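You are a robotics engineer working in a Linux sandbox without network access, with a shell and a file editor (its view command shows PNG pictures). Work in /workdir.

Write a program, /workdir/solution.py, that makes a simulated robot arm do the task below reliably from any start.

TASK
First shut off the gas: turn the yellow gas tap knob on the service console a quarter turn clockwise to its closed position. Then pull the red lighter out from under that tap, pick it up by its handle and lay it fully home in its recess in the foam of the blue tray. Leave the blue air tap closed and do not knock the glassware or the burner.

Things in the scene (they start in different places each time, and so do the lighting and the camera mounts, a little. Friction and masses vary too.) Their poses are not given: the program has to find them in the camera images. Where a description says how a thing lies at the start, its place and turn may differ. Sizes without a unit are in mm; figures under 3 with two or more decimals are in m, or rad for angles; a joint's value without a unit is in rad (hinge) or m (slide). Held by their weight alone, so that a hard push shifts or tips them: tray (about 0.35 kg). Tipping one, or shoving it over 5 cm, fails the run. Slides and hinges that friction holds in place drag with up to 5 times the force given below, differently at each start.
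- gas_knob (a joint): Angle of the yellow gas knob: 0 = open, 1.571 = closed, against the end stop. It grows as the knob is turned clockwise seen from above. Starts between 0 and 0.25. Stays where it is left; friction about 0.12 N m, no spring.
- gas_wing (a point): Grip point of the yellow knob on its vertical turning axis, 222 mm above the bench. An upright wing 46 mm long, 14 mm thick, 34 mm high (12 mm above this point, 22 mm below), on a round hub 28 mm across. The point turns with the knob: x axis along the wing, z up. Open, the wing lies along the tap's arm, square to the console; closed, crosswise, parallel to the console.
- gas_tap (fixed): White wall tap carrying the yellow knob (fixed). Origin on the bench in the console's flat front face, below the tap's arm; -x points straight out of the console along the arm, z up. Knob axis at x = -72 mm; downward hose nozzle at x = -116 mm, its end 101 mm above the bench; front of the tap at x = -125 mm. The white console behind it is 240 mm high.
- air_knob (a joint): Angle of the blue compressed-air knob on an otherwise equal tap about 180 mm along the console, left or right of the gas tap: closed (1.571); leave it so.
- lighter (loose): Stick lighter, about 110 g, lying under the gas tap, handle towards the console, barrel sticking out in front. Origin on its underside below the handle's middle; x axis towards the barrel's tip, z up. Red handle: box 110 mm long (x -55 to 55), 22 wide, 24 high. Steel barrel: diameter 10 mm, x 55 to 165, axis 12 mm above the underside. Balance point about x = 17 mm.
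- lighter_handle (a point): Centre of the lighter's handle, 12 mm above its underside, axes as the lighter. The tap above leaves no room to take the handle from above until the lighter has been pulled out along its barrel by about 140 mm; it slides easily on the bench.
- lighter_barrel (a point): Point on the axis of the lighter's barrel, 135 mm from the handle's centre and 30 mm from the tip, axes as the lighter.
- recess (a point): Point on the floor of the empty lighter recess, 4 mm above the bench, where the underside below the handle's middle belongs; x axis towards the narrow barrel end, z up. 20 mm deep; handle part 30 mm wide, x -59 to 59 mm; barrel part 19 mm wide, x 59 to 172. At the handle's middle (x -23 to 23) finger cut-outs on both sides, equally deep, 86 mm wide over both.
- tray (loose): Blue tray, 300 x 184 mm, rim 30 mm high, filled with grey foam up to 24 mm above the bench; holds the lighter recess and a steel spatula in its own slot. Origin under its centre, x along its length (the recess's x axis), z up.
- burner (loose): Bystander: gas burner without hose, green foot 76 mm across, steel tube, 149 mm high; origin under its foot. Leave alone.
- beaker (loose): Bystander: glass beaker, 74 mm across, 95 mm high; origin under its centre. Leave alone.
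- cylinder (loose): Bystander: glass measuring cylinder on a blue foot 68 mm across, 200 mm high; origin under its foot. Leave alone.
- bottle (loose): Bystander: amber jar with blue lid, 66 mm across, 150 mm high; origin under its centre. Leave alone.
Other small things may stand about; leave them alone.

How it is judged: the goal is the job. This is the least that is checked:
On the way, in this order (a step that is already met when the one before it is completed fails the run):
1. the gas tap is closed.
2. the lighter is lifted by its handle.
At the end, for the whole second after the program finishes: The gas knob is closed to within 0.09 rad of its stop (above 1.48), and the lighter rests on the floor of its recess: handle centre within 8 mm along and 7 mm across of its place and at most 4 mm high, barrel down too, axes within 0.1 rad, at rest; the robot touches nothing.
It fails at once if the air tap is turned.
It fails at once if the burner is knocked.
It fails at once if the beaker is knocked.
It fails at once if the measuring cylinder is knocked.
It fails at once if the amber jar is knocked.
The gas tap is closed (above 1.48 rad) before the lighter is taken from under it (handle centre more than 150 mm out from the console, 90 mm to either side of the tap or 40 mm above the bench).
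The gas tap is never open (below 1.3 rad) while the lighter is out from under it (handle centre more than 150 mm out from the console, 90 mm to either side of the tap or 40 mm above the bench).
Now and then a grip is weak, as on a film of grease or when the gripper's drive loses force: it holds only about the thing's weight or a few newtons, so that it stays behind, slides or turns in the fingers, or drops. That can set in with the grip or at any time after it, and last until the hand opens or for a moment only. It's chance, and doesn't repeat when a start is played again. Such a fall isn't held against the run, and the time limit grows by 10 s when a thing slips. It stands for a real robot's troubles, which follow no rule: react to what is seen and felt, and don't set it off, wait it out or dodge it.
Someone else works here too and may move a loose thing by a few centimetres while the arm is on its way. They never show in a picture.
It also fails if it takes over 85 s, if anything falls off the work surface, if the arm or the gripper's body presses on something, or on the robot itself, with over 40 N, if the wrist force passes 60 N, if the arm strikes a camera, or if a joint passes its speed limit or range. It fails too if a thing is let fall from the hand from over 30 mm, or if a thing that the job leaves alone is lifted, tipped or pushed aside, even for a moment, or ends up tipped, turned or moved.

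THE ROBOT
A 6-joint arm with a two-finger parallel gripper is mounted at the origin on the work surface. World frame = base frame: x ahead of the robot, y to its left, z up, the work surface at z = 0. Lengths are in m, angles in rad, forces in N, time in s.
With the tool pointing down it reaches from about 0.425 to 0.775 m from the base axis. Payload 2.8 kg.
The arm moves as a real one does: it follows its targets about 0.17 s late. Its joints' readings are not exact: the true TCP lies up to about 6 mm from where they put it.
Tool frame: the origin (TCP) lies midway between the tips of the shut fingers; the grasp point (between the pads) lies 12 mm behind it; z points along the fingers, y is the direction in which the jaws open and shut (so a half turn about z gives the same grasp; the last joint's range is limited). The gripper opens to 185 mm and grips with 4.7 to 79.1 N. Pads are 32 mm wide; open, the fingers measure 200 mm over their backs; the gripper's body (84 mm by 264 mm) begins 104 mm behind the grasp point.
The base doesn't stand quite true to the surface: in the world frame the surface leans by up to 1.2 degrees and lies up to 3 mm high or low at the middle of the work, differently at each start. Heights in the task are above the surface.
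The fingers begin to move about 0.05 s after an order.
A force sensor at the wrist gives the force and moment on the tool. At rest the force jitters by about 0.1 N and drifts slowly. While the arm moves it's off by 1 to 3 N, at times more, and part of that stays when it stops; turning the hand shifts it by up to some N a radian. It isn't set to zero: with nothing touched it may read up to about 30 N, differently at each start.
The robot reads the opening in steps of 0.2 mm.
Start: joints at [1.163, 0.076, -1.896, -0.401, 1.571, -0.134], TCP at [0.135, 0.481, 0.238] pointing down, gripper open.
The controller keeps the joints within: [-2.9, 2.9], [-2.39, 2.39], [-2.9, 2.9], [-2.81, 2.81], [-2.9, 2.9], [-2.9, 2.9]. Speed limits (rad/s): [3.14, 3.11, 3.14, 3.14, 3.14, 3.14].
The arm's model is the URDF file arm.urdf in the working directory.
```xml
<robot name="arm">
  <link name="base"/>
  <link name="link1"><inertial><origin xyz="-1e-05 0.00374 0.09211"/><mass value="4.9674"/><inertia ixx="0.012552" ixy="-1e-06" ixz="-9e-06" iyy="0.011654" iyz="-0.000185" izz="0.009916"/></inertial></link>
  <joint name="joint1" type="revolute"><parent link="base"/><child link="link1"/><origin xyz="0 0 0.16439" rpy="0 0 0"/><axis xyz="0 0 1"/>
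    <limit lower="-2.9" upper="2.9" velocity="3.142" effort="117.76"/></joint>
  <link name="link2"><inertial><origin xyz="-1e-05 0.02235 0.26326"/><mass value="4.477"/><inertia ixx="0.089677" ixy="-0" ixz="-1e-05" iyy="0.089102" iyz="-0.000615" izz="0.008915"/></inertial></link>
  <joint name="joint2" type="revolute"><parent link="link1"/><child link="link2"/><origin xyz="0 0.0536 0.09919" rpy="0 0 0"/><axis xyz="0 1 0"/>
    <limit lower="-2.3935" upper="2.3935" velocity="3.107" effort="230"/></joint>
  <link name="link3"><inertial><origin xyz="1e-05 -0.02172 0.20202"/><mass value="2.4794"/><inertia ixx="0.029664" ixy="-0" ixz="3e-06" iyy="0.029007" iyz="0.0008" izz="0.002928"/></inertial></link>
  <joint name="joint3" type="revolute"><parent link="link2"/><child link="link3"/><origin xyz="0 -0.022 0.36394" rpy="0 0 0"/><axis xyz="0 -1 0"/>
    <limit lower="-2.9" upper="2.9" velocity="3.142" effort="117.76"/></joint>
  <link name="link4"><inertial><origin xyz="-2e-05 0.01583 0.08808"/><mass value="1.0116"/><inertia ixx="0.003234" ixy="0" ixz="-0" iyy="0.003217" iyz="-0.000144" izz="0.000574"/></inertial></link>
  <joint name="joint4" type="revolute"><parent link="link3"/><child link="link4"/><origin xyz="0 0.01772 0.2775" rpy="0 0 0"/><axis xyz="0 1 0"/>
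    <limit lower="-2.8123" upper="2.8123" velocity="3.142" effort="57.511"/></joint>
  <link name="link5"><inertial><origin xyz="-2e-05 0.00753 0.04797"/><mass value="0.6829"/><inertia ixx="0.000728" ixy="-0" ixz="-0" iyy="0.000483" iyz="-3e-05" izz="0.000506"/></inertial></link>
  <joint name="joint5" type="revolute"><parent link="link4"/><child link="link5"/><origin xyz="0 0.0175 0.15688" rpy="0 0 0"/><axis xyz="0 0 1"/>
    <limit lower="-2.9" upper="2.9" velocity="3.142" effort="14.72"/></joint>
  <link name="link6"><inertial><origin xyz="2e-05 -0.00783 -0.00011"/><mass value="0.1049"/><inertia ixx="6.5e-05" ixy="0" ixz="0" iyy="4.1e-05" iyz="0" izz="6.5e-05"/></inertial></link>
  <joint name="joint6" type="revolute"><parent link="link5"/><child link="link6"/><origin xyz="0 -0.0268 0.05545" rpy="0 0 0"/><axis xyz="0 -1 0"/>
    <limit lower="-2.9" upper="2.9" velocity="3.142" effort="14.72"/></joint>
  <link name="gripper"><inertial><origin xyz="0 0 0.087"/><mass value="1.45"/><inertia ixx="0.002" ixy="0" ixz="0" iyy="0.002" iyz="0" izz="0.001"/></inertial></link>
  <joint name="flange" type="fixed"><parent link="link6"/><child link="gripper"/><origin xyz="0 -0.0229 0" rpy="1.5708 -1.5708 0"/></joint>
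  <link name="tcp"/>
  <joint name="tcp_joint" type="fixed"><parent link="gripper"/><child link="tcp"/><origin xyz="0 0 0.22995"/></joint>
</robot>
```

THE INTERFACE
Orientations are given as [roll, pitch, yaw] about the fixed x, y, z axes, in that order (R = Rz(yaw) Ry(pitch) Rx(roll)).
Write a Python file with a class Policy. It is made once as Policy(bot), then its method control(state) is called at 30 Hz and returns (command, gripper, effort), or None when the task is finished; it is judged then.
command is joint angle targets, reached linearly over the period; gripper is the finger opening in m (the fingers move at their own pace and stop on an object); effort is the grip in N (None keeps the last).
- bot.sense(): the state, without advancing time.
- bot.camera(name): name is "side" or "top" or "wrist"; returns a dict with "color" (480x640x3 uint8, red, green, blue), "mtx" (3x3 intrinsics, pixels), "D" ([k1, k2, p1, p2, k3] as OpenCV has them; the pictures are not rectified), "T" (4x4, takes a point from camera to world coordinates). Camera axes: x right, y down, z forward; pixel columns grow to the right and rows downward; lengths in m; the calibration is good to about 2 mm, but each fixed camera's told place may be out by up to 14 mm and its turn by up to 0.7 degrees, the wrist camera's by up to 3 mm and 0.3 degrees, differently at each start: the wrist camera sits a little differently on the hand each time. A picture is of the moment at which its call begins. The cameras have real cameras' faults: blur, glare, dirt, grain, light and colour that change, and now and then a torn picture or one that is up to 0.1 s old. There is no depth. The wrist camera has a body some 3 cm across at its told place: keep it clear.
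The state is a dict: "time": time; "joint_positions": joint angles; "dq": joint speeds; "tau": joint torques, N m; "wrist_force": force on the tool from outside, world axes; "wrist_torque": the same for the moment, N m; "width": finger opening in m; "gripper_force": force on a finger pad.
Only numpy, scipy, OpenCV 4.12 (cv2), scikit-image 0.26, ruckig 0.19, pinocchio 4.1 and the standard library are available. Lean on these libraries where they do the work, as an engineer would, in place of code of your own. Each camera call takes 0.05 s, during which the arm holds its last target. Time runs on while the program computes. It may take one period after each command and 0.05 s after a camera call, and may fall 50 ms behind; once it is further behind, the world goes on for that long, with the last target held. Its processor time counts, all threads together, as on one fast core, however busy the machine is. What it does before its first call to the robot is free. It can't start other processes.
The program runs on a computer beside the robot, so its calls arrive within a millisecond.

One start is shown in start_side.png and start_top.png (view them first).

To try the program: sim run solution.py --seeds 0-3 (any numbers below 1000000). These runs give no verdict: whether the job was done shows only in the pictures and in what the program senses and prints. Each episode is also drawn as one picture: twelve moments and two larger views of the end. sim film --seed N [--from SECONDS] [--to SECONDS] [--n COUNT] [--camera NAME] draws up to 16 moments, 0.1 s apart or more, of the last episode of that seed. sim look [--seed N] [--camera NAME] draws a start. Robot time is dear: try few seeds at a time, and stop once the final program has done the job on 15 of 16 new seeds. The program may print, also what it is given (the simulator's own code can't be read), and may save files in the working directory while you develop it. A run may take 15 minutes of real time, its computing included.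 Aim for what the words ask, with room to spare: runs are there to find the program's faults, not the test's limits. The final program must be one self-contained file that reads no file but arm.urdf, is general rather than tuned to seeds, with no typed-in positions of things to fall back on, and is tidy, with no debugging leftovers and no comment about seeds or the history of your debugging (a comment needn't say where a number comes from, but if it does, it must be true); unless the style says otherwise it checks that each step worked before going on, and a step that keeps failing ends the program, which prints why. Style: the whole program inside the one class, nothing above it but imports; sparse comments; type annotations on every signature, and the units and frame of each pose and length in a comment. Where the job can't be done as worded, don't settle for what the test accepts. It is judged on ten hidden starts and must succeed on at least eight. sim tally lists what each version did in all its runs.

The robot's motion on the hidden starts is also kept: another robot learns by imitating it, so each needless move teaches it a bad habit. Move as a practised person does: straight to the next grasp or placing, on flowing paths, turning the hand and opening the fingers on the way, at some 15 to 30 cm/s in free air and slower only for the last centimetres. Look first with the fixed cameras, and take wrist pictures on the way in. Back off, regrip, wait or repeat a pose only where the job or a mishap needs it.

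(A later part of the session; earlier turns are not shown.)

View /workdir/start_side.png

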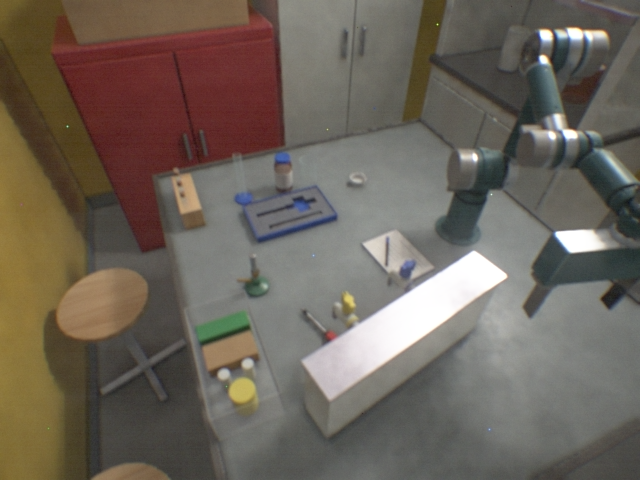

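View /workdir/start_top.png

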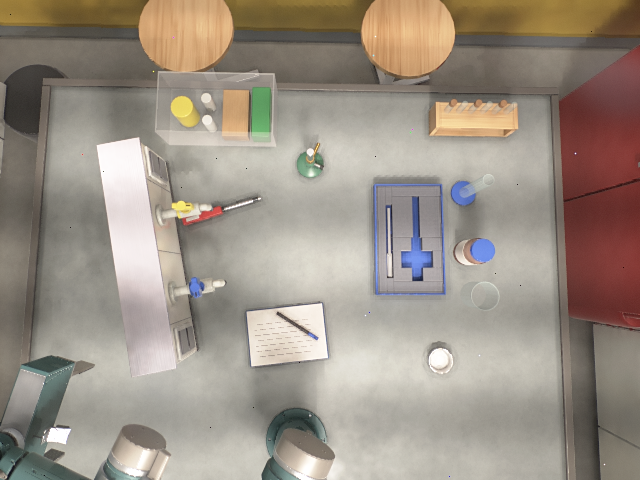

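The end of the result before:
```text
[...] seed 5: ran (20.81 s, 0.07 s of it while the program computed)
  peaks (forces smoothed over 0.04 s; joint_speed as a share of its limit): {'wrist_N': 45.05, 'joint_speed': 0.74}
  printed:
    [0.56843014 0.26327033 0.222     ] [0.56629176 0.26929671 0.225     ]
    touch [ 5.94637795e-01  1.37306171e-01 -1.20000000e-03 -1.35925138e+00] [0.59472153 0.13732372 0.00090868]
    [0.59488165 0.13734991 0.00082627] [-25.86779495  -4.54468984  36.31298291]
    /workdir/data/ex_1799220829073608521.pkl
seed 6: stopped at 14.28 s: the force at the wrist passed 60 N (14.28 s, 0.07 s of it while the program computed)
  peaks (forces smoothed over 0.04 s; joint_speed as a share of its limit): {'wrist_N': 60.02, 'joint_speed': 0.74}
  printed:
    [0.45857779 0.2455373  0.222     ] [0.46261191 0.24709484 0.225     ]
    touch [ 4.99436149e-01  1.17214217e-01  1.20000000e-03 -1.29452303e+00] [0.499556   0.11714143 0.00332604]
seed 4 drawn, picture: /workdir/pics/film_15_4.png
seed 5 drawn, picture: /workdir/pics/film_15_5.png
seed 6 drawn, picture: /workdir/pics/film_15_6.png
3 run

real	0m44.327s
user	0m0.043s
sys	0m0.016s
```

```bash
cd /workdir; mv data/e4.pkl data/e5.pkl; cat > dev/an.py <<'E'
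import pickle,numpy as np,cv2,pinocchio as pin
np.set_printoptions(precision=4,suppress=True,linewidth=200)
log,pics=pickle.load(open('data/e5.pkl','rb'))
m=pin.buildModelFromUrdf('arm.urdf');d=m.createData();f=m.getFrameId('tcp')
def fk(q):pin.framesForwardKinematics(m,d,q);return d.oMf[f].homogeneous.copy()
for st,q,p,t in log:
    if 13.8<st['time']<14.9 or t<1.3: print(round(st['time'],3),round(t,3),p[:3]*1e3,fk(st['joint_positions'])[:3,3]*1e3,st['wrist_force'].round(1),st['wrist_torque'].round(2),st['width'])
print([(p['tag'],round(p['st']['time'],2)) for p in pics])
ims=[p['color'][:,:,::-1] for p in pics if p['tag'] not in('top','start','top2','top3','side3')]
ims=ims[2:];ims+= [ims[0]*0]*(-len(ims)%4)
cv2.imwrite('pics/a.png',np.vstack([np.hstack(ims[i:i+4]) for i in range(0,12,4)]))
cv2.imwrite('pics/b.png',np.vstack([np.hstack(ims[i:i+4]) for i in range(12,len(ims),4)]))
E
python dev/an.py
```

View /workdir/pics/a.png

View /workdir/pics/b.png

View /workdir/pics/film_15_5.png

```text
0.0 0.175 [134.9753 480.9341 237.7038] [134.9753 480.9341 237.7038] [  2.7 -13.6  -2.6] [-0.81 -0.27  0.55] 0.184614
0.208 0.208 [134.9753 480.9341 237.7983] [134.9766 480.9328 237.7025] [  2.6 -13.6  -2.4] [-0.8  -0.28  0.55] 0.184614
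0.242 0.242 [134.9753 480.9341 238.3977] [134.9762 480.9318 237.7013] [  2.7 -13.5  -2.5] [-0.79 -0.26  0.57] 0.184614
0.275 0.275 [134.9753 480.9341 239.8353] [134.975  480.933  237.7026] [  2.7 -13.6  -2.5] [-0.79 -0.27  0.56] 0.183918
0.308 0.308 [134.9753 480.9341 242.2884] [134.9738 480.9338 237.7036] [  2.6 -13.6  -2.7] [-0.79 -0.27  0.56] 0.180438
0.342 0.342 [134.9753 480.9341 245.8089] [134.9763 480.9328 237.7031] [  2.7 -13.5  -2.5] [-0.81 -0.28  0.56] 0.17574
0.375 0.375 [134.9753 480.9341 250.3013] [134.9751 480.9335 237.7017] [  2.8 -13.5  -2.6] [-0.8  -0.25  0.55] 0.170172
0.408 0.408 [134.9753 480.9341 255.6092] [134.9015 480.7526 237.6823] [  3.2 -12.9  -2.1] [-0.75 -0.31  0.56] 0.164256
0.442 0.442 [134.9753 480.9341 261.5172] [134.5607 479.9633 237.7447] [  2.5 -13.3  -3.4] [-0.82 -0.27  0.56] 0.158166
0.475 0.475 [134.9753 480.9341 267.71  ] [134.2188 479.1791 238.7398] [  2.3 -13.5  -5. ] [-0.83 -0.27  0.55] 0.151902
0.508 0.508 [134.9753 480.9341 273.9025] [134.0612 478.8197 241.1193] [  2.6 -13.5  -4.7] [-0.79 -0.27  0.56] 0.145638
0.542 0.542 [134.9753 480.9341 279.8096] [134.0814 478.8618 244.7554] [  2.5 -14.   -4.3] [-0.79 -0.27  0.55] 0.139548
0.575 0.575 [134.9753 480.9341 285.1161] [134.1838 479.0966 249.3229] [  2.8 -14.4  -4.2] [-0.79 -0.24  0.56] 0.133284
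0.608 0.608 [134.9753 480.9341 289.6067] [134.3162 479.4061 254.5451] [  2.4 -13.7  -3. ] [-0.8  -0.28  0.57] 0.12702
0.642 0.642 [134.9753 480.9341 293.1251] [134.4635 479.745  260.1837] [  2.8 -13.7  -3.4] [-0.81 -0.27  0.56] 0.120756
0.675 0.675 [134.9753 480.9341 295.5761] [134.6139 480.0967 266.0028] [  3.3 -13.2  -2.8] [-0.8  -0.29  0.56] 0.114492
0.708 0.708 [134.9753 480.9341 297.0118] [134.7682 480.4538 271.7659] [  3.5 -14.1  -2.3] [-0.82 -0.27  0.56] 0.108228
0.742 0.742 [134.9753 480.9341 297.6098] [134.914  480.7948 277.2227] [  2.2 -13.8  -2.1] [-0.82 -0.28  0.57] 0.101964
0.775 0.775 [134.9753 480.9341 297.7038] [135.0492 481.1025 282.1446] [  2.7 -13.5  -2.7] [-0.81 -0.29  0.56] 0.09570000000000001
0.808 0.808 [134.9949 480.9243 297.7039] [135.1551 481.352  286.3337] [  3.1 -12.2  -2.3] [-0.8  -0.29  0.57] 0.089436
0.842 0.842 [135.1284 480.8572 297.7046] [135.2289 481.5186 289.6679] [  3.1 -13.1  -2.2] [-0.8  -0.28  0.56] 0.083172
0.875 0.875 [135.4778 480.6818 297.7064] [135.2414 481.546  292.0931] [  3.3 -13.1  -2.2] [-0.81 -0.28  0.56] 0.076908
0.908 0.908 [136.1346 480.3519 297.7099] [135.193  481.4326 293.6929] [  2.8 -13.4  -2.2] [-0.8  -0.28  0.57] 0.07047
0.942 0.942 [137.1832 479.8254 297.7155] [135.1042 481.2317 294.6547] [  2.7 -13.3  -2.2] [-0.81 -0.27  0.55] 0.064206
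0.975 0.975 [138.6875 479.07   297.7234] [135.0016 480.9931 295.1805] [  2.5 -13.1  -2. ] [-0.81 -0.28  0.56] 0.058116
1.008 1.008 [140.7101 478.0543 297.7341] [134.8974 480.7527 295.462 ] [  2.4 -13.2  -2. ] [-0.8  -0.28  0.56] 0.05394
1.042 1.042 [143.3103 476.7486 297.7479] [134.8877 480.5043 295.6331] [  2.1 -13.2  -2.3] [-0.78 -0.24  0.55] 0.052026
1.075 1.075 [146.5139 475.1399 297.7649] [135.2458 480.1652 295.7809] [  1.5 -13.5  -2.4] [-0.79 -0.2   0.56] 0.050982
1.108 1.108 [150.3603 473.2084 297.7853] [136.0535 479.6941 295.95  ] [  1.4 -13.8  -2.2] [-0.79 -0.19  0.56] 0.05046
1.142 1.142 [154.8882 470.9347 297.8092] [137.375  479.1021 296.2308] [  1.3 -13.   -1.7] [-0.77 -0.19  0.55] 0.050286
1.175 1.175 [160.0866 468.3242 297.8368] [139.2707 478.3948 296.6791] [  1.9 -12.9  -1.9] [-0.78 -0.2   0.56] 0.050112000000000004
1.208 1.258 [176.12   460.2729 297.9217] [141.7663 477.5334 297.288 ] [  1.1 -12.4  -2.2] [-0.77 -0.2   0.56] 0.050112000000000004
1.292 1.292 [183.7546 456.4391 297.9622] [150.296  474.6738 299.321 ] [  3.4 -13.2  -2.2] [-0.82 -0.31  0.56] 0.049938
13.808 13.808 [594.6378 137.3062   0.8   ] [594.6401 137.3097   3.1335] [  3.7 -15.   -2.7] [-1.02 -0.15 -0.52] 0.069948
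13.842 13.842 [594.6378 137.3062   0.4   ] [594.6384 137.3092   2.7307] [  3.6 -14.9  -2.5] [-1.01 -0.13 -0.52] 0.069948
13.875 13.875 [594.6378 137.3062  -0.    ] [594.6376 137.311    2.3302] [  3.4 -15.2  -2.6] [-1.01 -0.13 -0.52] 0.069948
13.908 13.908 [594.6378 137.3062  -0.4   ] [594.64   137.3094   1.9319] [  3.7 -14.8  -2.5] [-1.02 -0.14 -0.52] 0.069948
13.942 13.942 [594.6378 137.3062  -0.8   ] [594.6415 137.3101   1.5341] [  3.6 -14.8  -2.6] [-1.   -0.14 -0.51] 0.069948
13.975 13.975 [594.6378 137.3062  -1.2   ] [594.6385 137.3101   1.1314] [  3.6 -14.7  -2.6] [-1.02 -0.13 -0.51] 0.069948
14.008 14.008 [594.6378 137.3062  -1.2   ] [594.7215 137.3237   0.9087] [ -8.  -16.9  14.1] [-1.4   3.03 -0.4 ] 0.069948
14.042 14.042 [594.6378 137.3062  -1.2   ] [594.7577 137.326    0.8491] [-16.5 -18.5  25.2] [-1.69  5.39 -0.36] 0.069948
14.075 14.075 [594.6378 137.3062  -1.2   ] [594.775  137.3296   0.855 ] [-16.4 -18.5  25.1] [-1.69  5.44 -0.36] 0.070122
14.108 14.108 [594.6378 137.3062  -1.2   ] [594.799  137.3351   0.8449] [-18.1 -18.5  27.4] [-1.78  5.99 -0.36] 0.070122
14.142 14.142 [594.6378 137.3062  -1.2   ] [594.8211 137.339    0.8316] [-20.6 -18.9  30.9] [-1.87  6.74 -0.35] 0.070122
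14.175 14.175 [594.6378 137.3062  -1.2   ] [594.8357 137.3425   0.8261] [-21.4 -18.9  32.1] [-1.9   7.07 -0.35] 0.070122
14.208 14.208 [594.6378 137.3062  -1.2   ] [594.85   137.3446   0.8282] [-21.5 -19.   32.6] [-1.93  7.16 -0.35] 0.070122
14.242 14.242 [594.6378 137.3062  -1.2   ] [594.8586 137.3438   0.8259] [-21.9 -19.1  33.2] [-1.93  7.27 -0.34] 0.070122
14.275 14.275 [594.6378 137.3062  -1.2   ] [594.865  137.346    0.8251] [-22.2 -19.3  33.5] [-1.95  7.4  -0.36] 0.070122
14.308 14.308 [594.6378 137.3062  -1.2   ] [594.8692 137.3479   0.8239] [-22.2 -19.3  33.6] [-1.96  7.44 -0.36] 0.070122
14.342 14.342 [594.6378 137.3062  -1.2   ] [594.8727 137.3494   0.8247] [-22.2 -19.1  33.6] [-1.95  7.42 -0.36] 0.070122
14.375 14.375 [594.6378 137.3062  -1.2   ] [594.8771 137.3498   0.8252] [-22.5 -19.2  33.8] [-1.96  7.47 -0.35] 0.070122
14.408 14.408 [594.6378 137.3062  -1.2   ] [594.8773 137.3486   0.8234] [-22.5 -19.1  34. ] [-1.96  7.53 -0.37] 0.070122
14.442 14.442 [594.6378 137.3062  -1.2   ] [594.8776 137.35     0.8246] [-22.6 -19.2  33.8] [-1.96  7.53 -0.38] 0.070122
14.475 14.475 [594.6378 137.3062  -1.2   ] [594.8785 137.3493   0.8253] [-22.6 -19.3  33.9] [-1.96  7.53 -0.37] 0.070122
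14.508 14.558 [594.6378 137.3062  -1.2   ] [594.8817 137.3499   0.8263] [-22.4 -19.1  33.7] [-1.95  7.5  -0.37] 0.070122
14.592 14.592 [594.6378 137.3062  -1.1313] [594.8804 137.3507   0.8232] [-22.6 -19.1  34. ] [-1.96  7.52 -0.34] 0.070122
14.625 14.625 [594.6378 137.3062  -0.6859] [594.8839 137.3502   0.8257] [-22.6 -19.1  33.9] [-1.96  7.54 -0.36] 0.070122
14.658 14.658 [594.6378 137.3062   0.4215] [594.8824 137.3501   0.8244] [-22.6 -19.2  34.1] [-1.97  7.54 -0.37] 0.070122
14.692 14.692 [594.6378 137.3062   2.392 ] [594.8819 137.3506   0.8241] [-22.4 -19.3  33.8] [-1.97  7.54 -0.37] 0.070122
14.725 14.725 [594.6378 137.3062   5.326 ] [594.8816 137.35     0.8241] [-22.7 -19.2  34.1] [-1.97  7.53 -0.37] 0.070122
14.758 14.758 [594.6378 137.3062   9.2669] [594.8832 137.3496   0.8254] [-22.5 -19.3  34.2] [-1.97  7.55 -0.37] 0.070122
14.792 14.792 [594.6378 137.3062  14.2058] [594.8791 137.3509   0.8341] [-21.8 -19.1  32.1] [-1.91  7.26 -0.37] 0.070122
14.825 14.825 [594.6378 137.3062  20.0333] [594.8036 137.3402   0.989 ] [ -4.1 -16.    9. ] [-1.24  2.28 -0.46] 0.070122
14.858 14.858 [594.6378 137.3062  26.6371] [594.2692 137.257    1.2976] [  3.6 -15.4  -3.3] [-0.99 -0.15 -0.52] 0.070122
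14.892 14.892 [594.6378 137.3062  33.8779] [593.2823 137.1458   2.0878] [  3.2 -15.2  -4. ] [-1.   -0.15 -0.51] 0.070122
[('top', 0.0), ('start', 0.05), ('toknob', 1.21), ('toknob', 1.66), ('toknob', 2.11), ('toknob', 2.56), ('knob30', 3.31), ('knob26', 4.53), ('knob26b', 6.31), ('tobarrel', 6.79), ('tobarrel', 7.24), ('tobarrel', 7.69), ('bar26', 8.31), ('tobarrel', 8.79), ('tobarrel', 9.24), ('bar12', 9.82), ('bar5', 11.01), ('top2', 11.06), ('touch', 14.51), ('totray', 15.82), ('totray', 16.27), ('totray', 16.73), ('totray', 17.18), ('totray', 17.62), ('tray10', 18.24), ('tray5', 19.32), ('top3', 19.38), ('side3', 19.43)]
```

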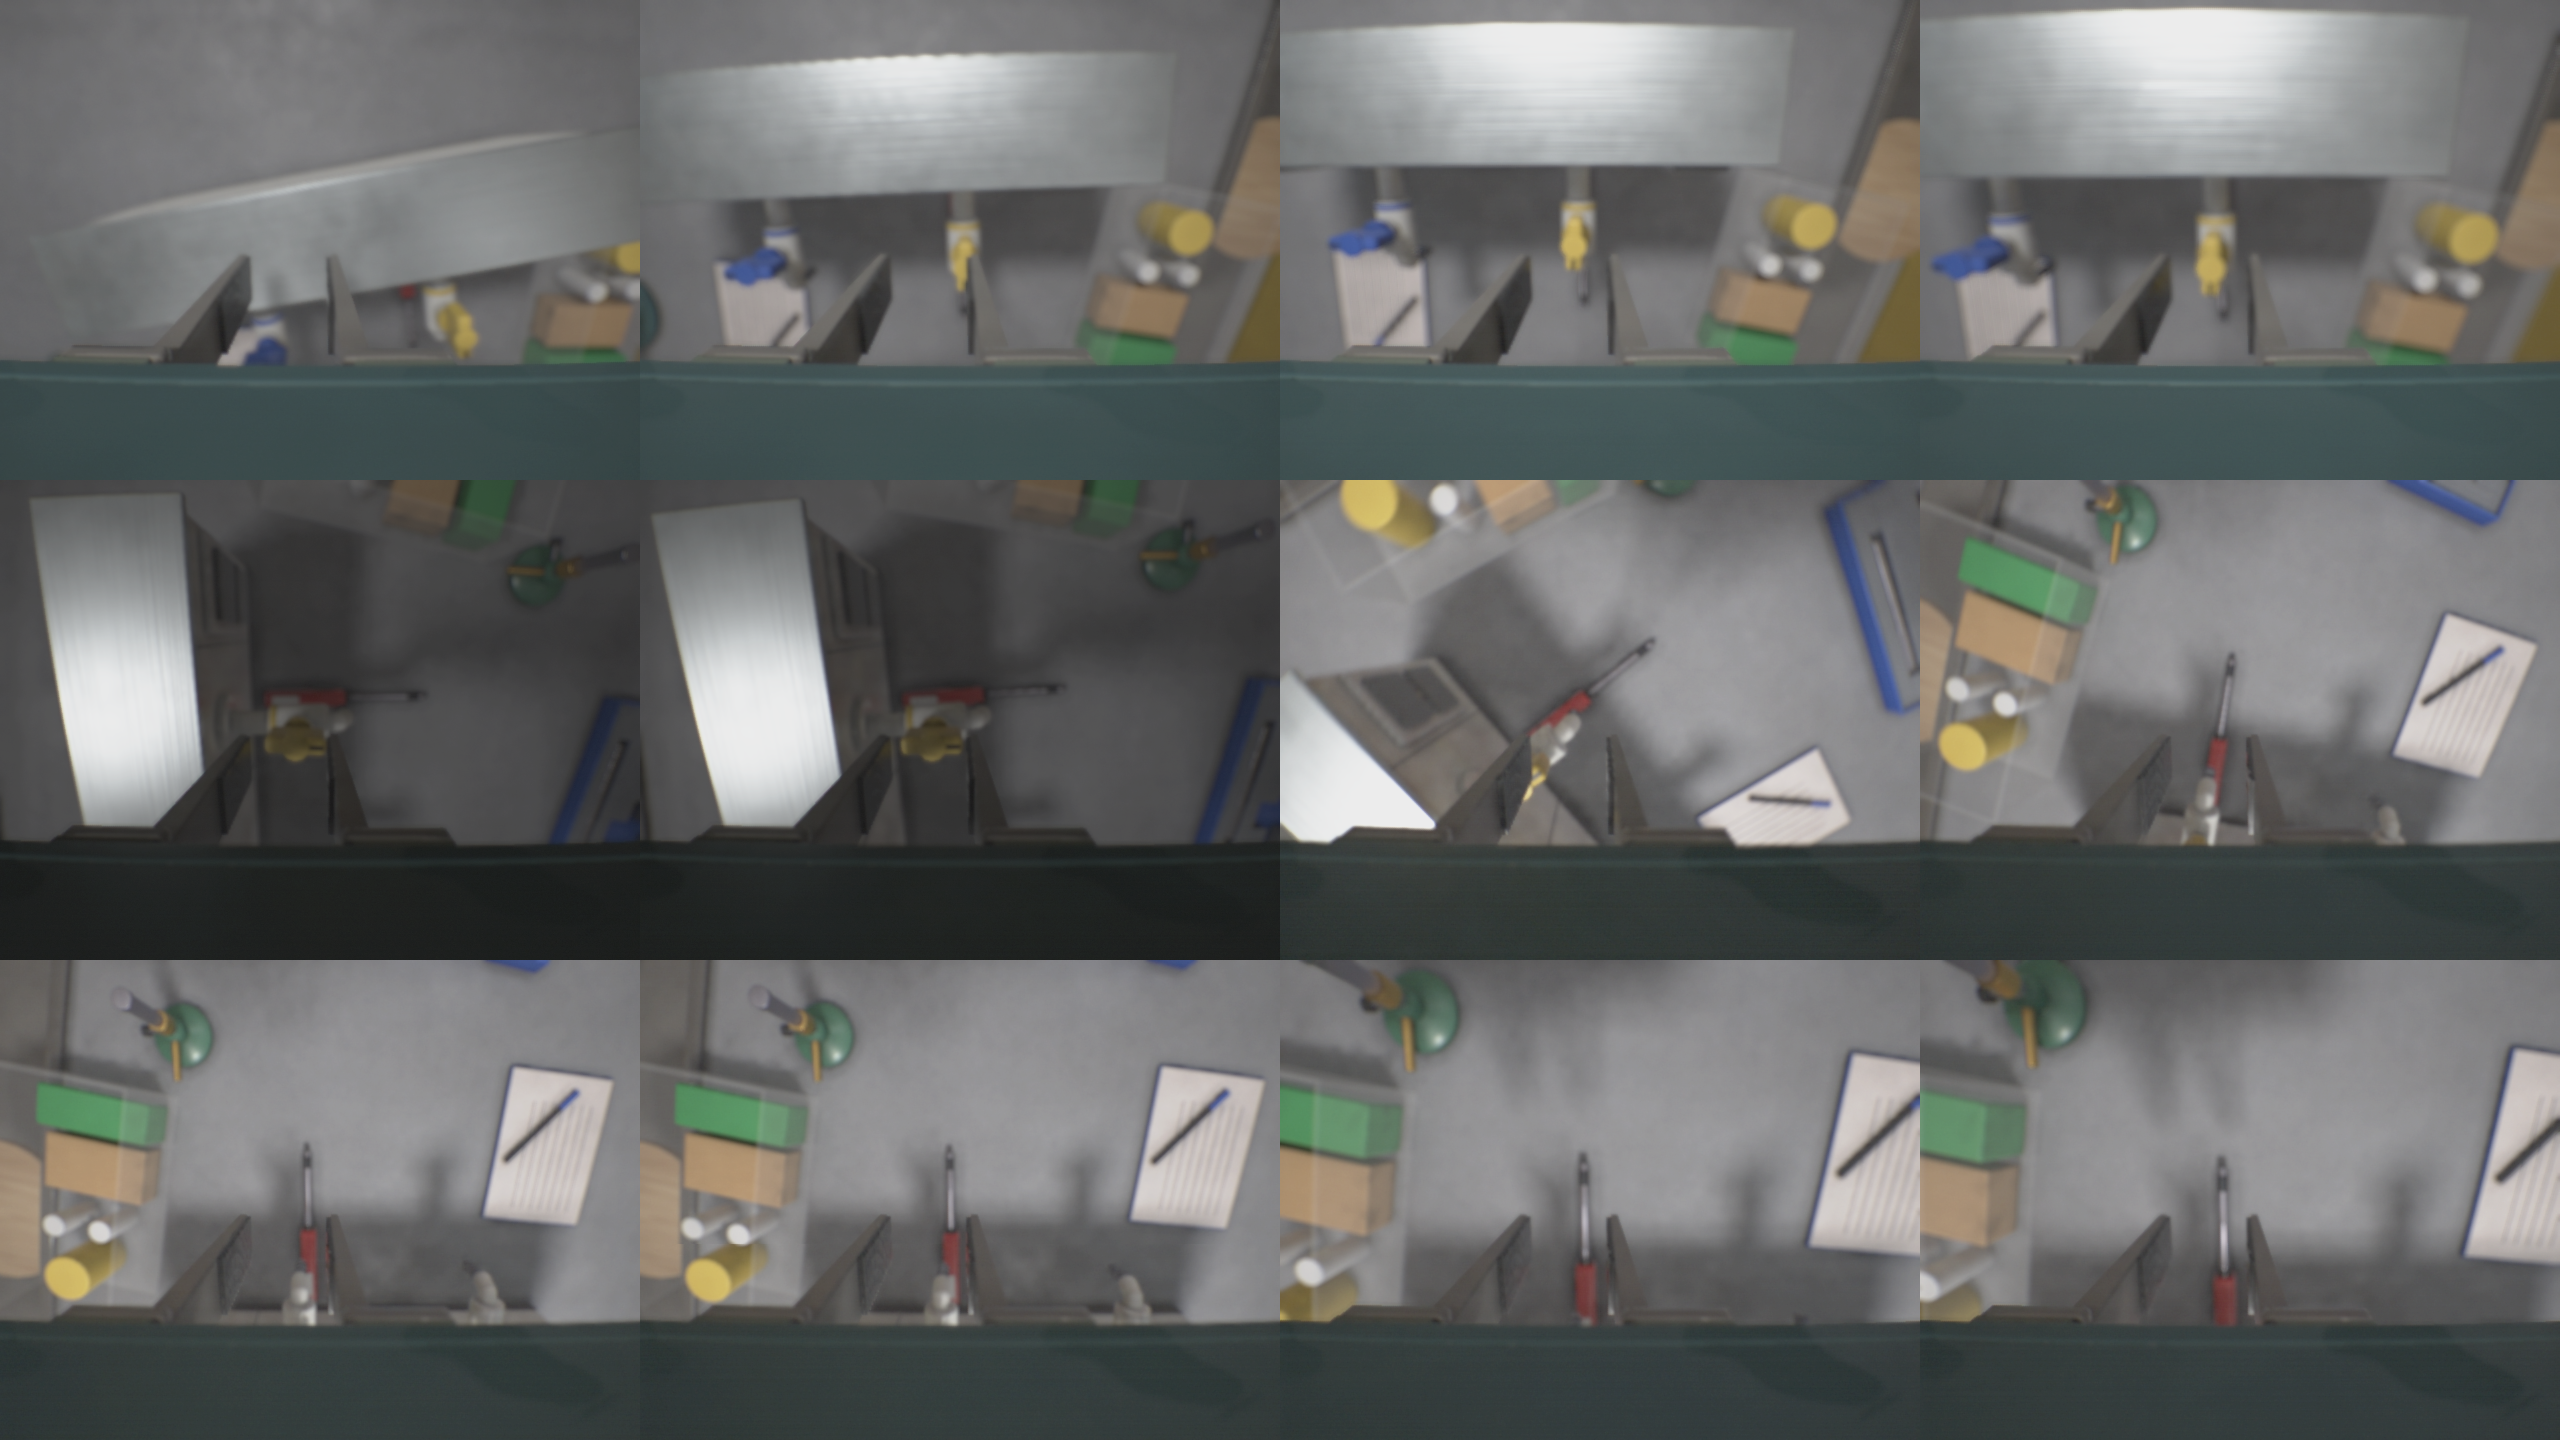

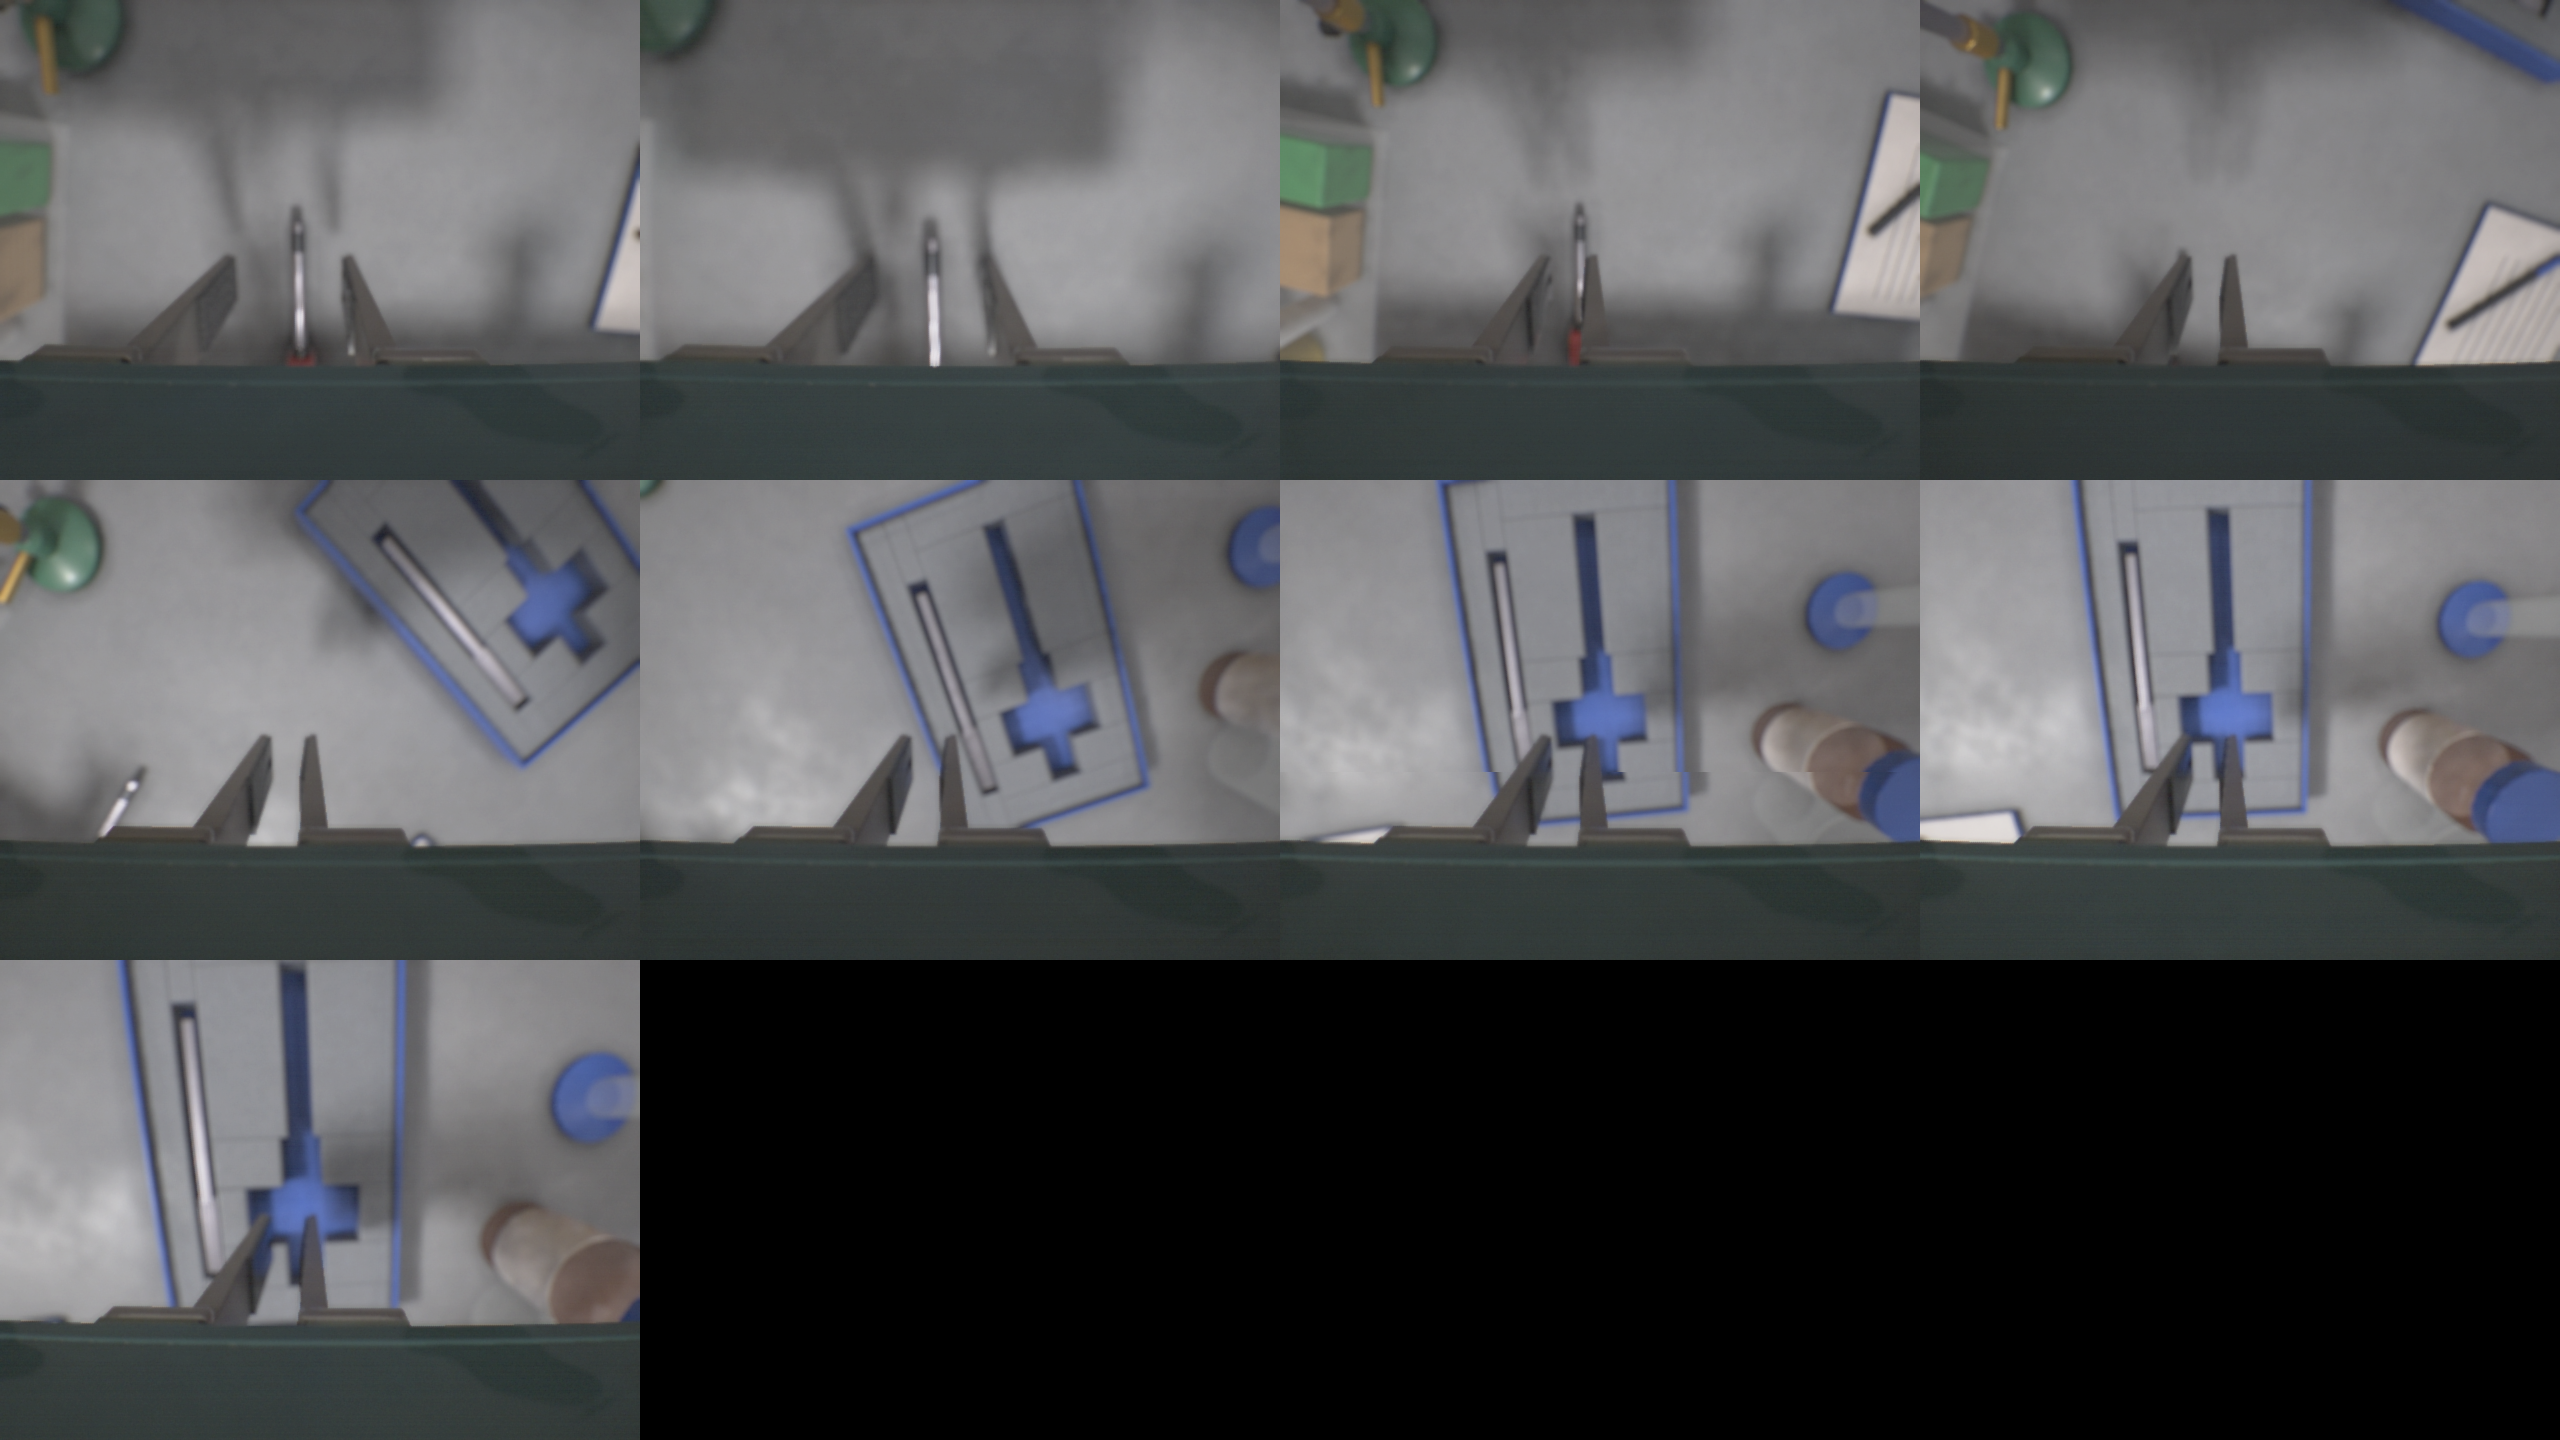

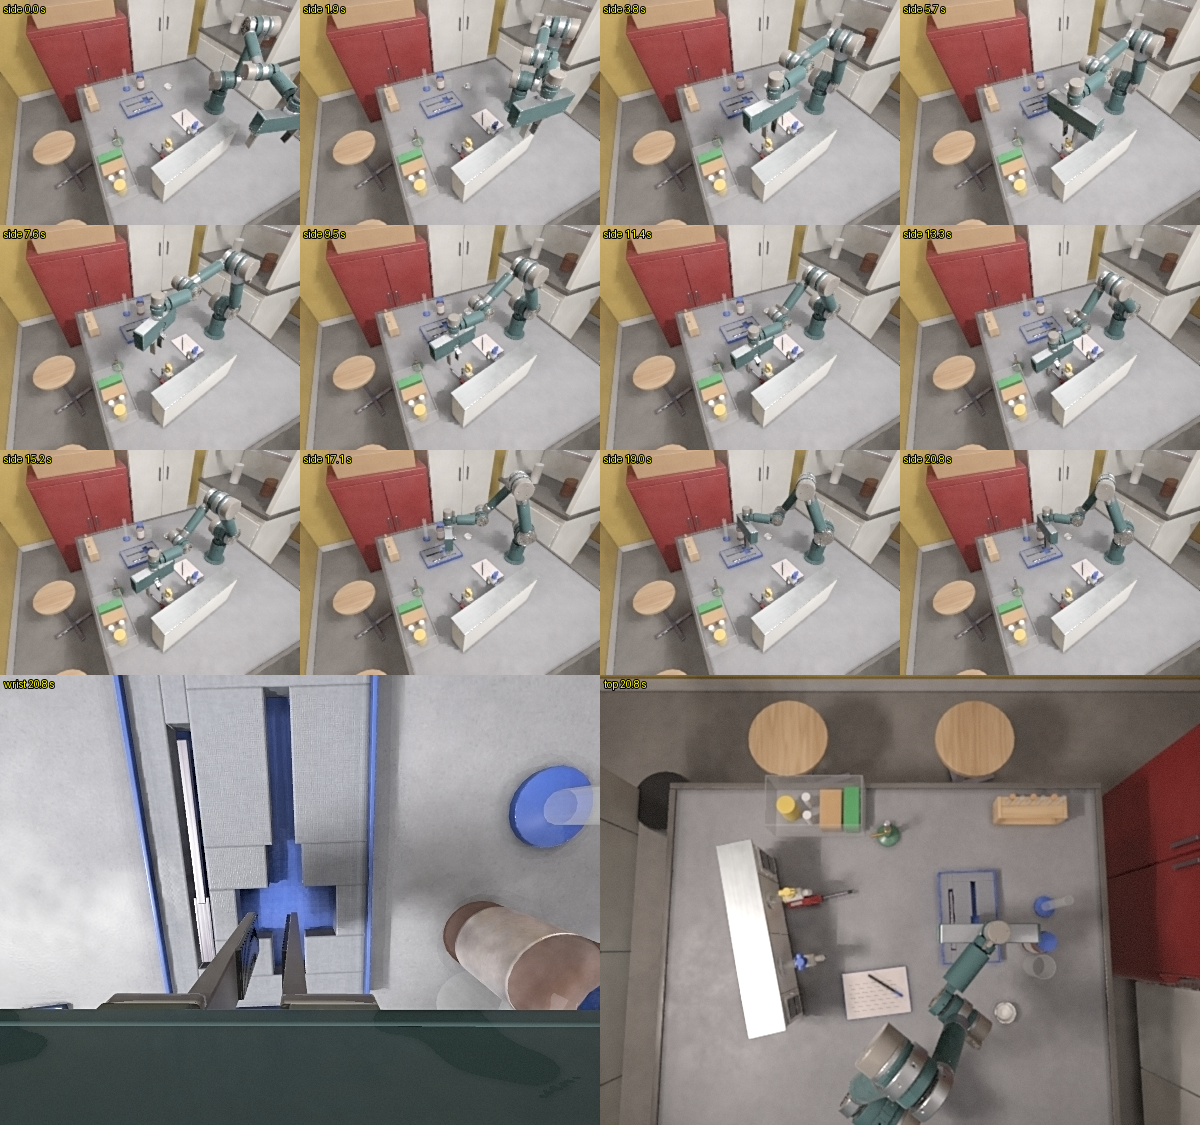

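```bash
cd /workdir; sim film --seed 5 --from 4.5 --to 6.3 --n 2 --camera wrist; sim film --seed 5 --from 9.8 --to 9.9 --n 1 --camera wrist; python -c "
import cv2,glob
for f in sorted(glob.glob('pics/film*')):print(f,cv2.imread(f).shape)"
cat > dev/z.py <<'E'
import pickle,numpy as np,cv2
log,pics=pickle.load(open('data/e5.pkl','rb'))
P={p['tag']:p for p in pics}
def crop(im,x,y,w=100,s=5):
    c=im[y-w//2:y+w//2,x-w//2:x+w//2].astype(float);c=c*255/c.max()
    return cv2.resize(c.astype(np.uint8),None,fx=s,fy=s,interpolation=cv2.INTER_CUBIC)[:,:,::-1]
s=[pickle.load(open(f'data/s{i}.pkl','rb'))['wrist']['color'] for i in (0,4)]
a=[crop(P['knob30']['color'],295,235),crop(P['knob26']['color'],295,255),crop(P['knob26b']['color'],300,250),crop(P['bar12']['color'],302,240)]
b=[crop(P['bar12']['color'],302,320),crop(P['bar5']['color'],298,250),crop(s[0],120,300),crop(s[0],450,300)]
cv2.imwrite('pics/a.png',np.vstack([np.hstack(a),np.hstack(b)]))
E
python dev/z.py
```

View /workdir/pics/a.png

```text
picture: /workdir/pics/part_0_5.png
picture: /workdir/pics/part_1_5.png
pics/film_15_4.png (1125, 1200, 3)
pics/film_15_5.png (1125, 1200, 3)
pics/film_15_6.png (1125, 1200, 3)
```

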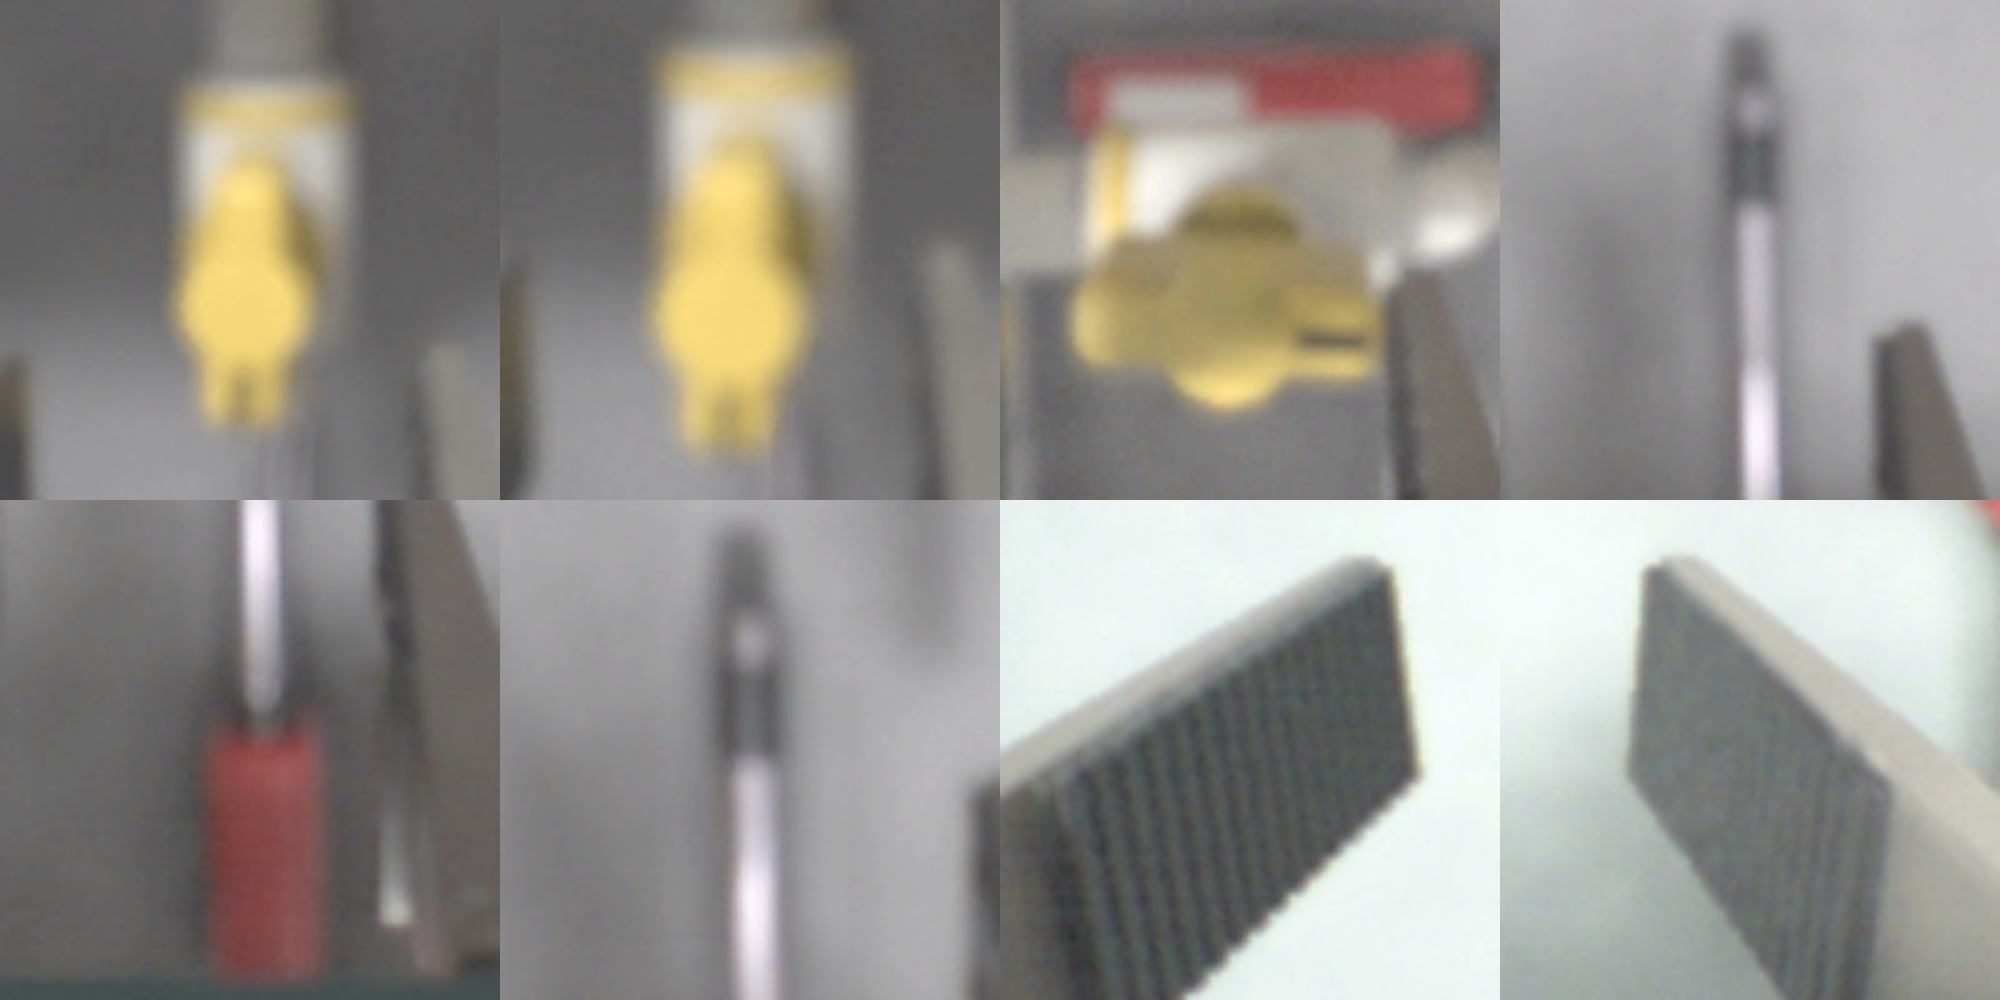

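View /workdir/pics/part_0_5.png

View /workdir/pics/part_1_5.png

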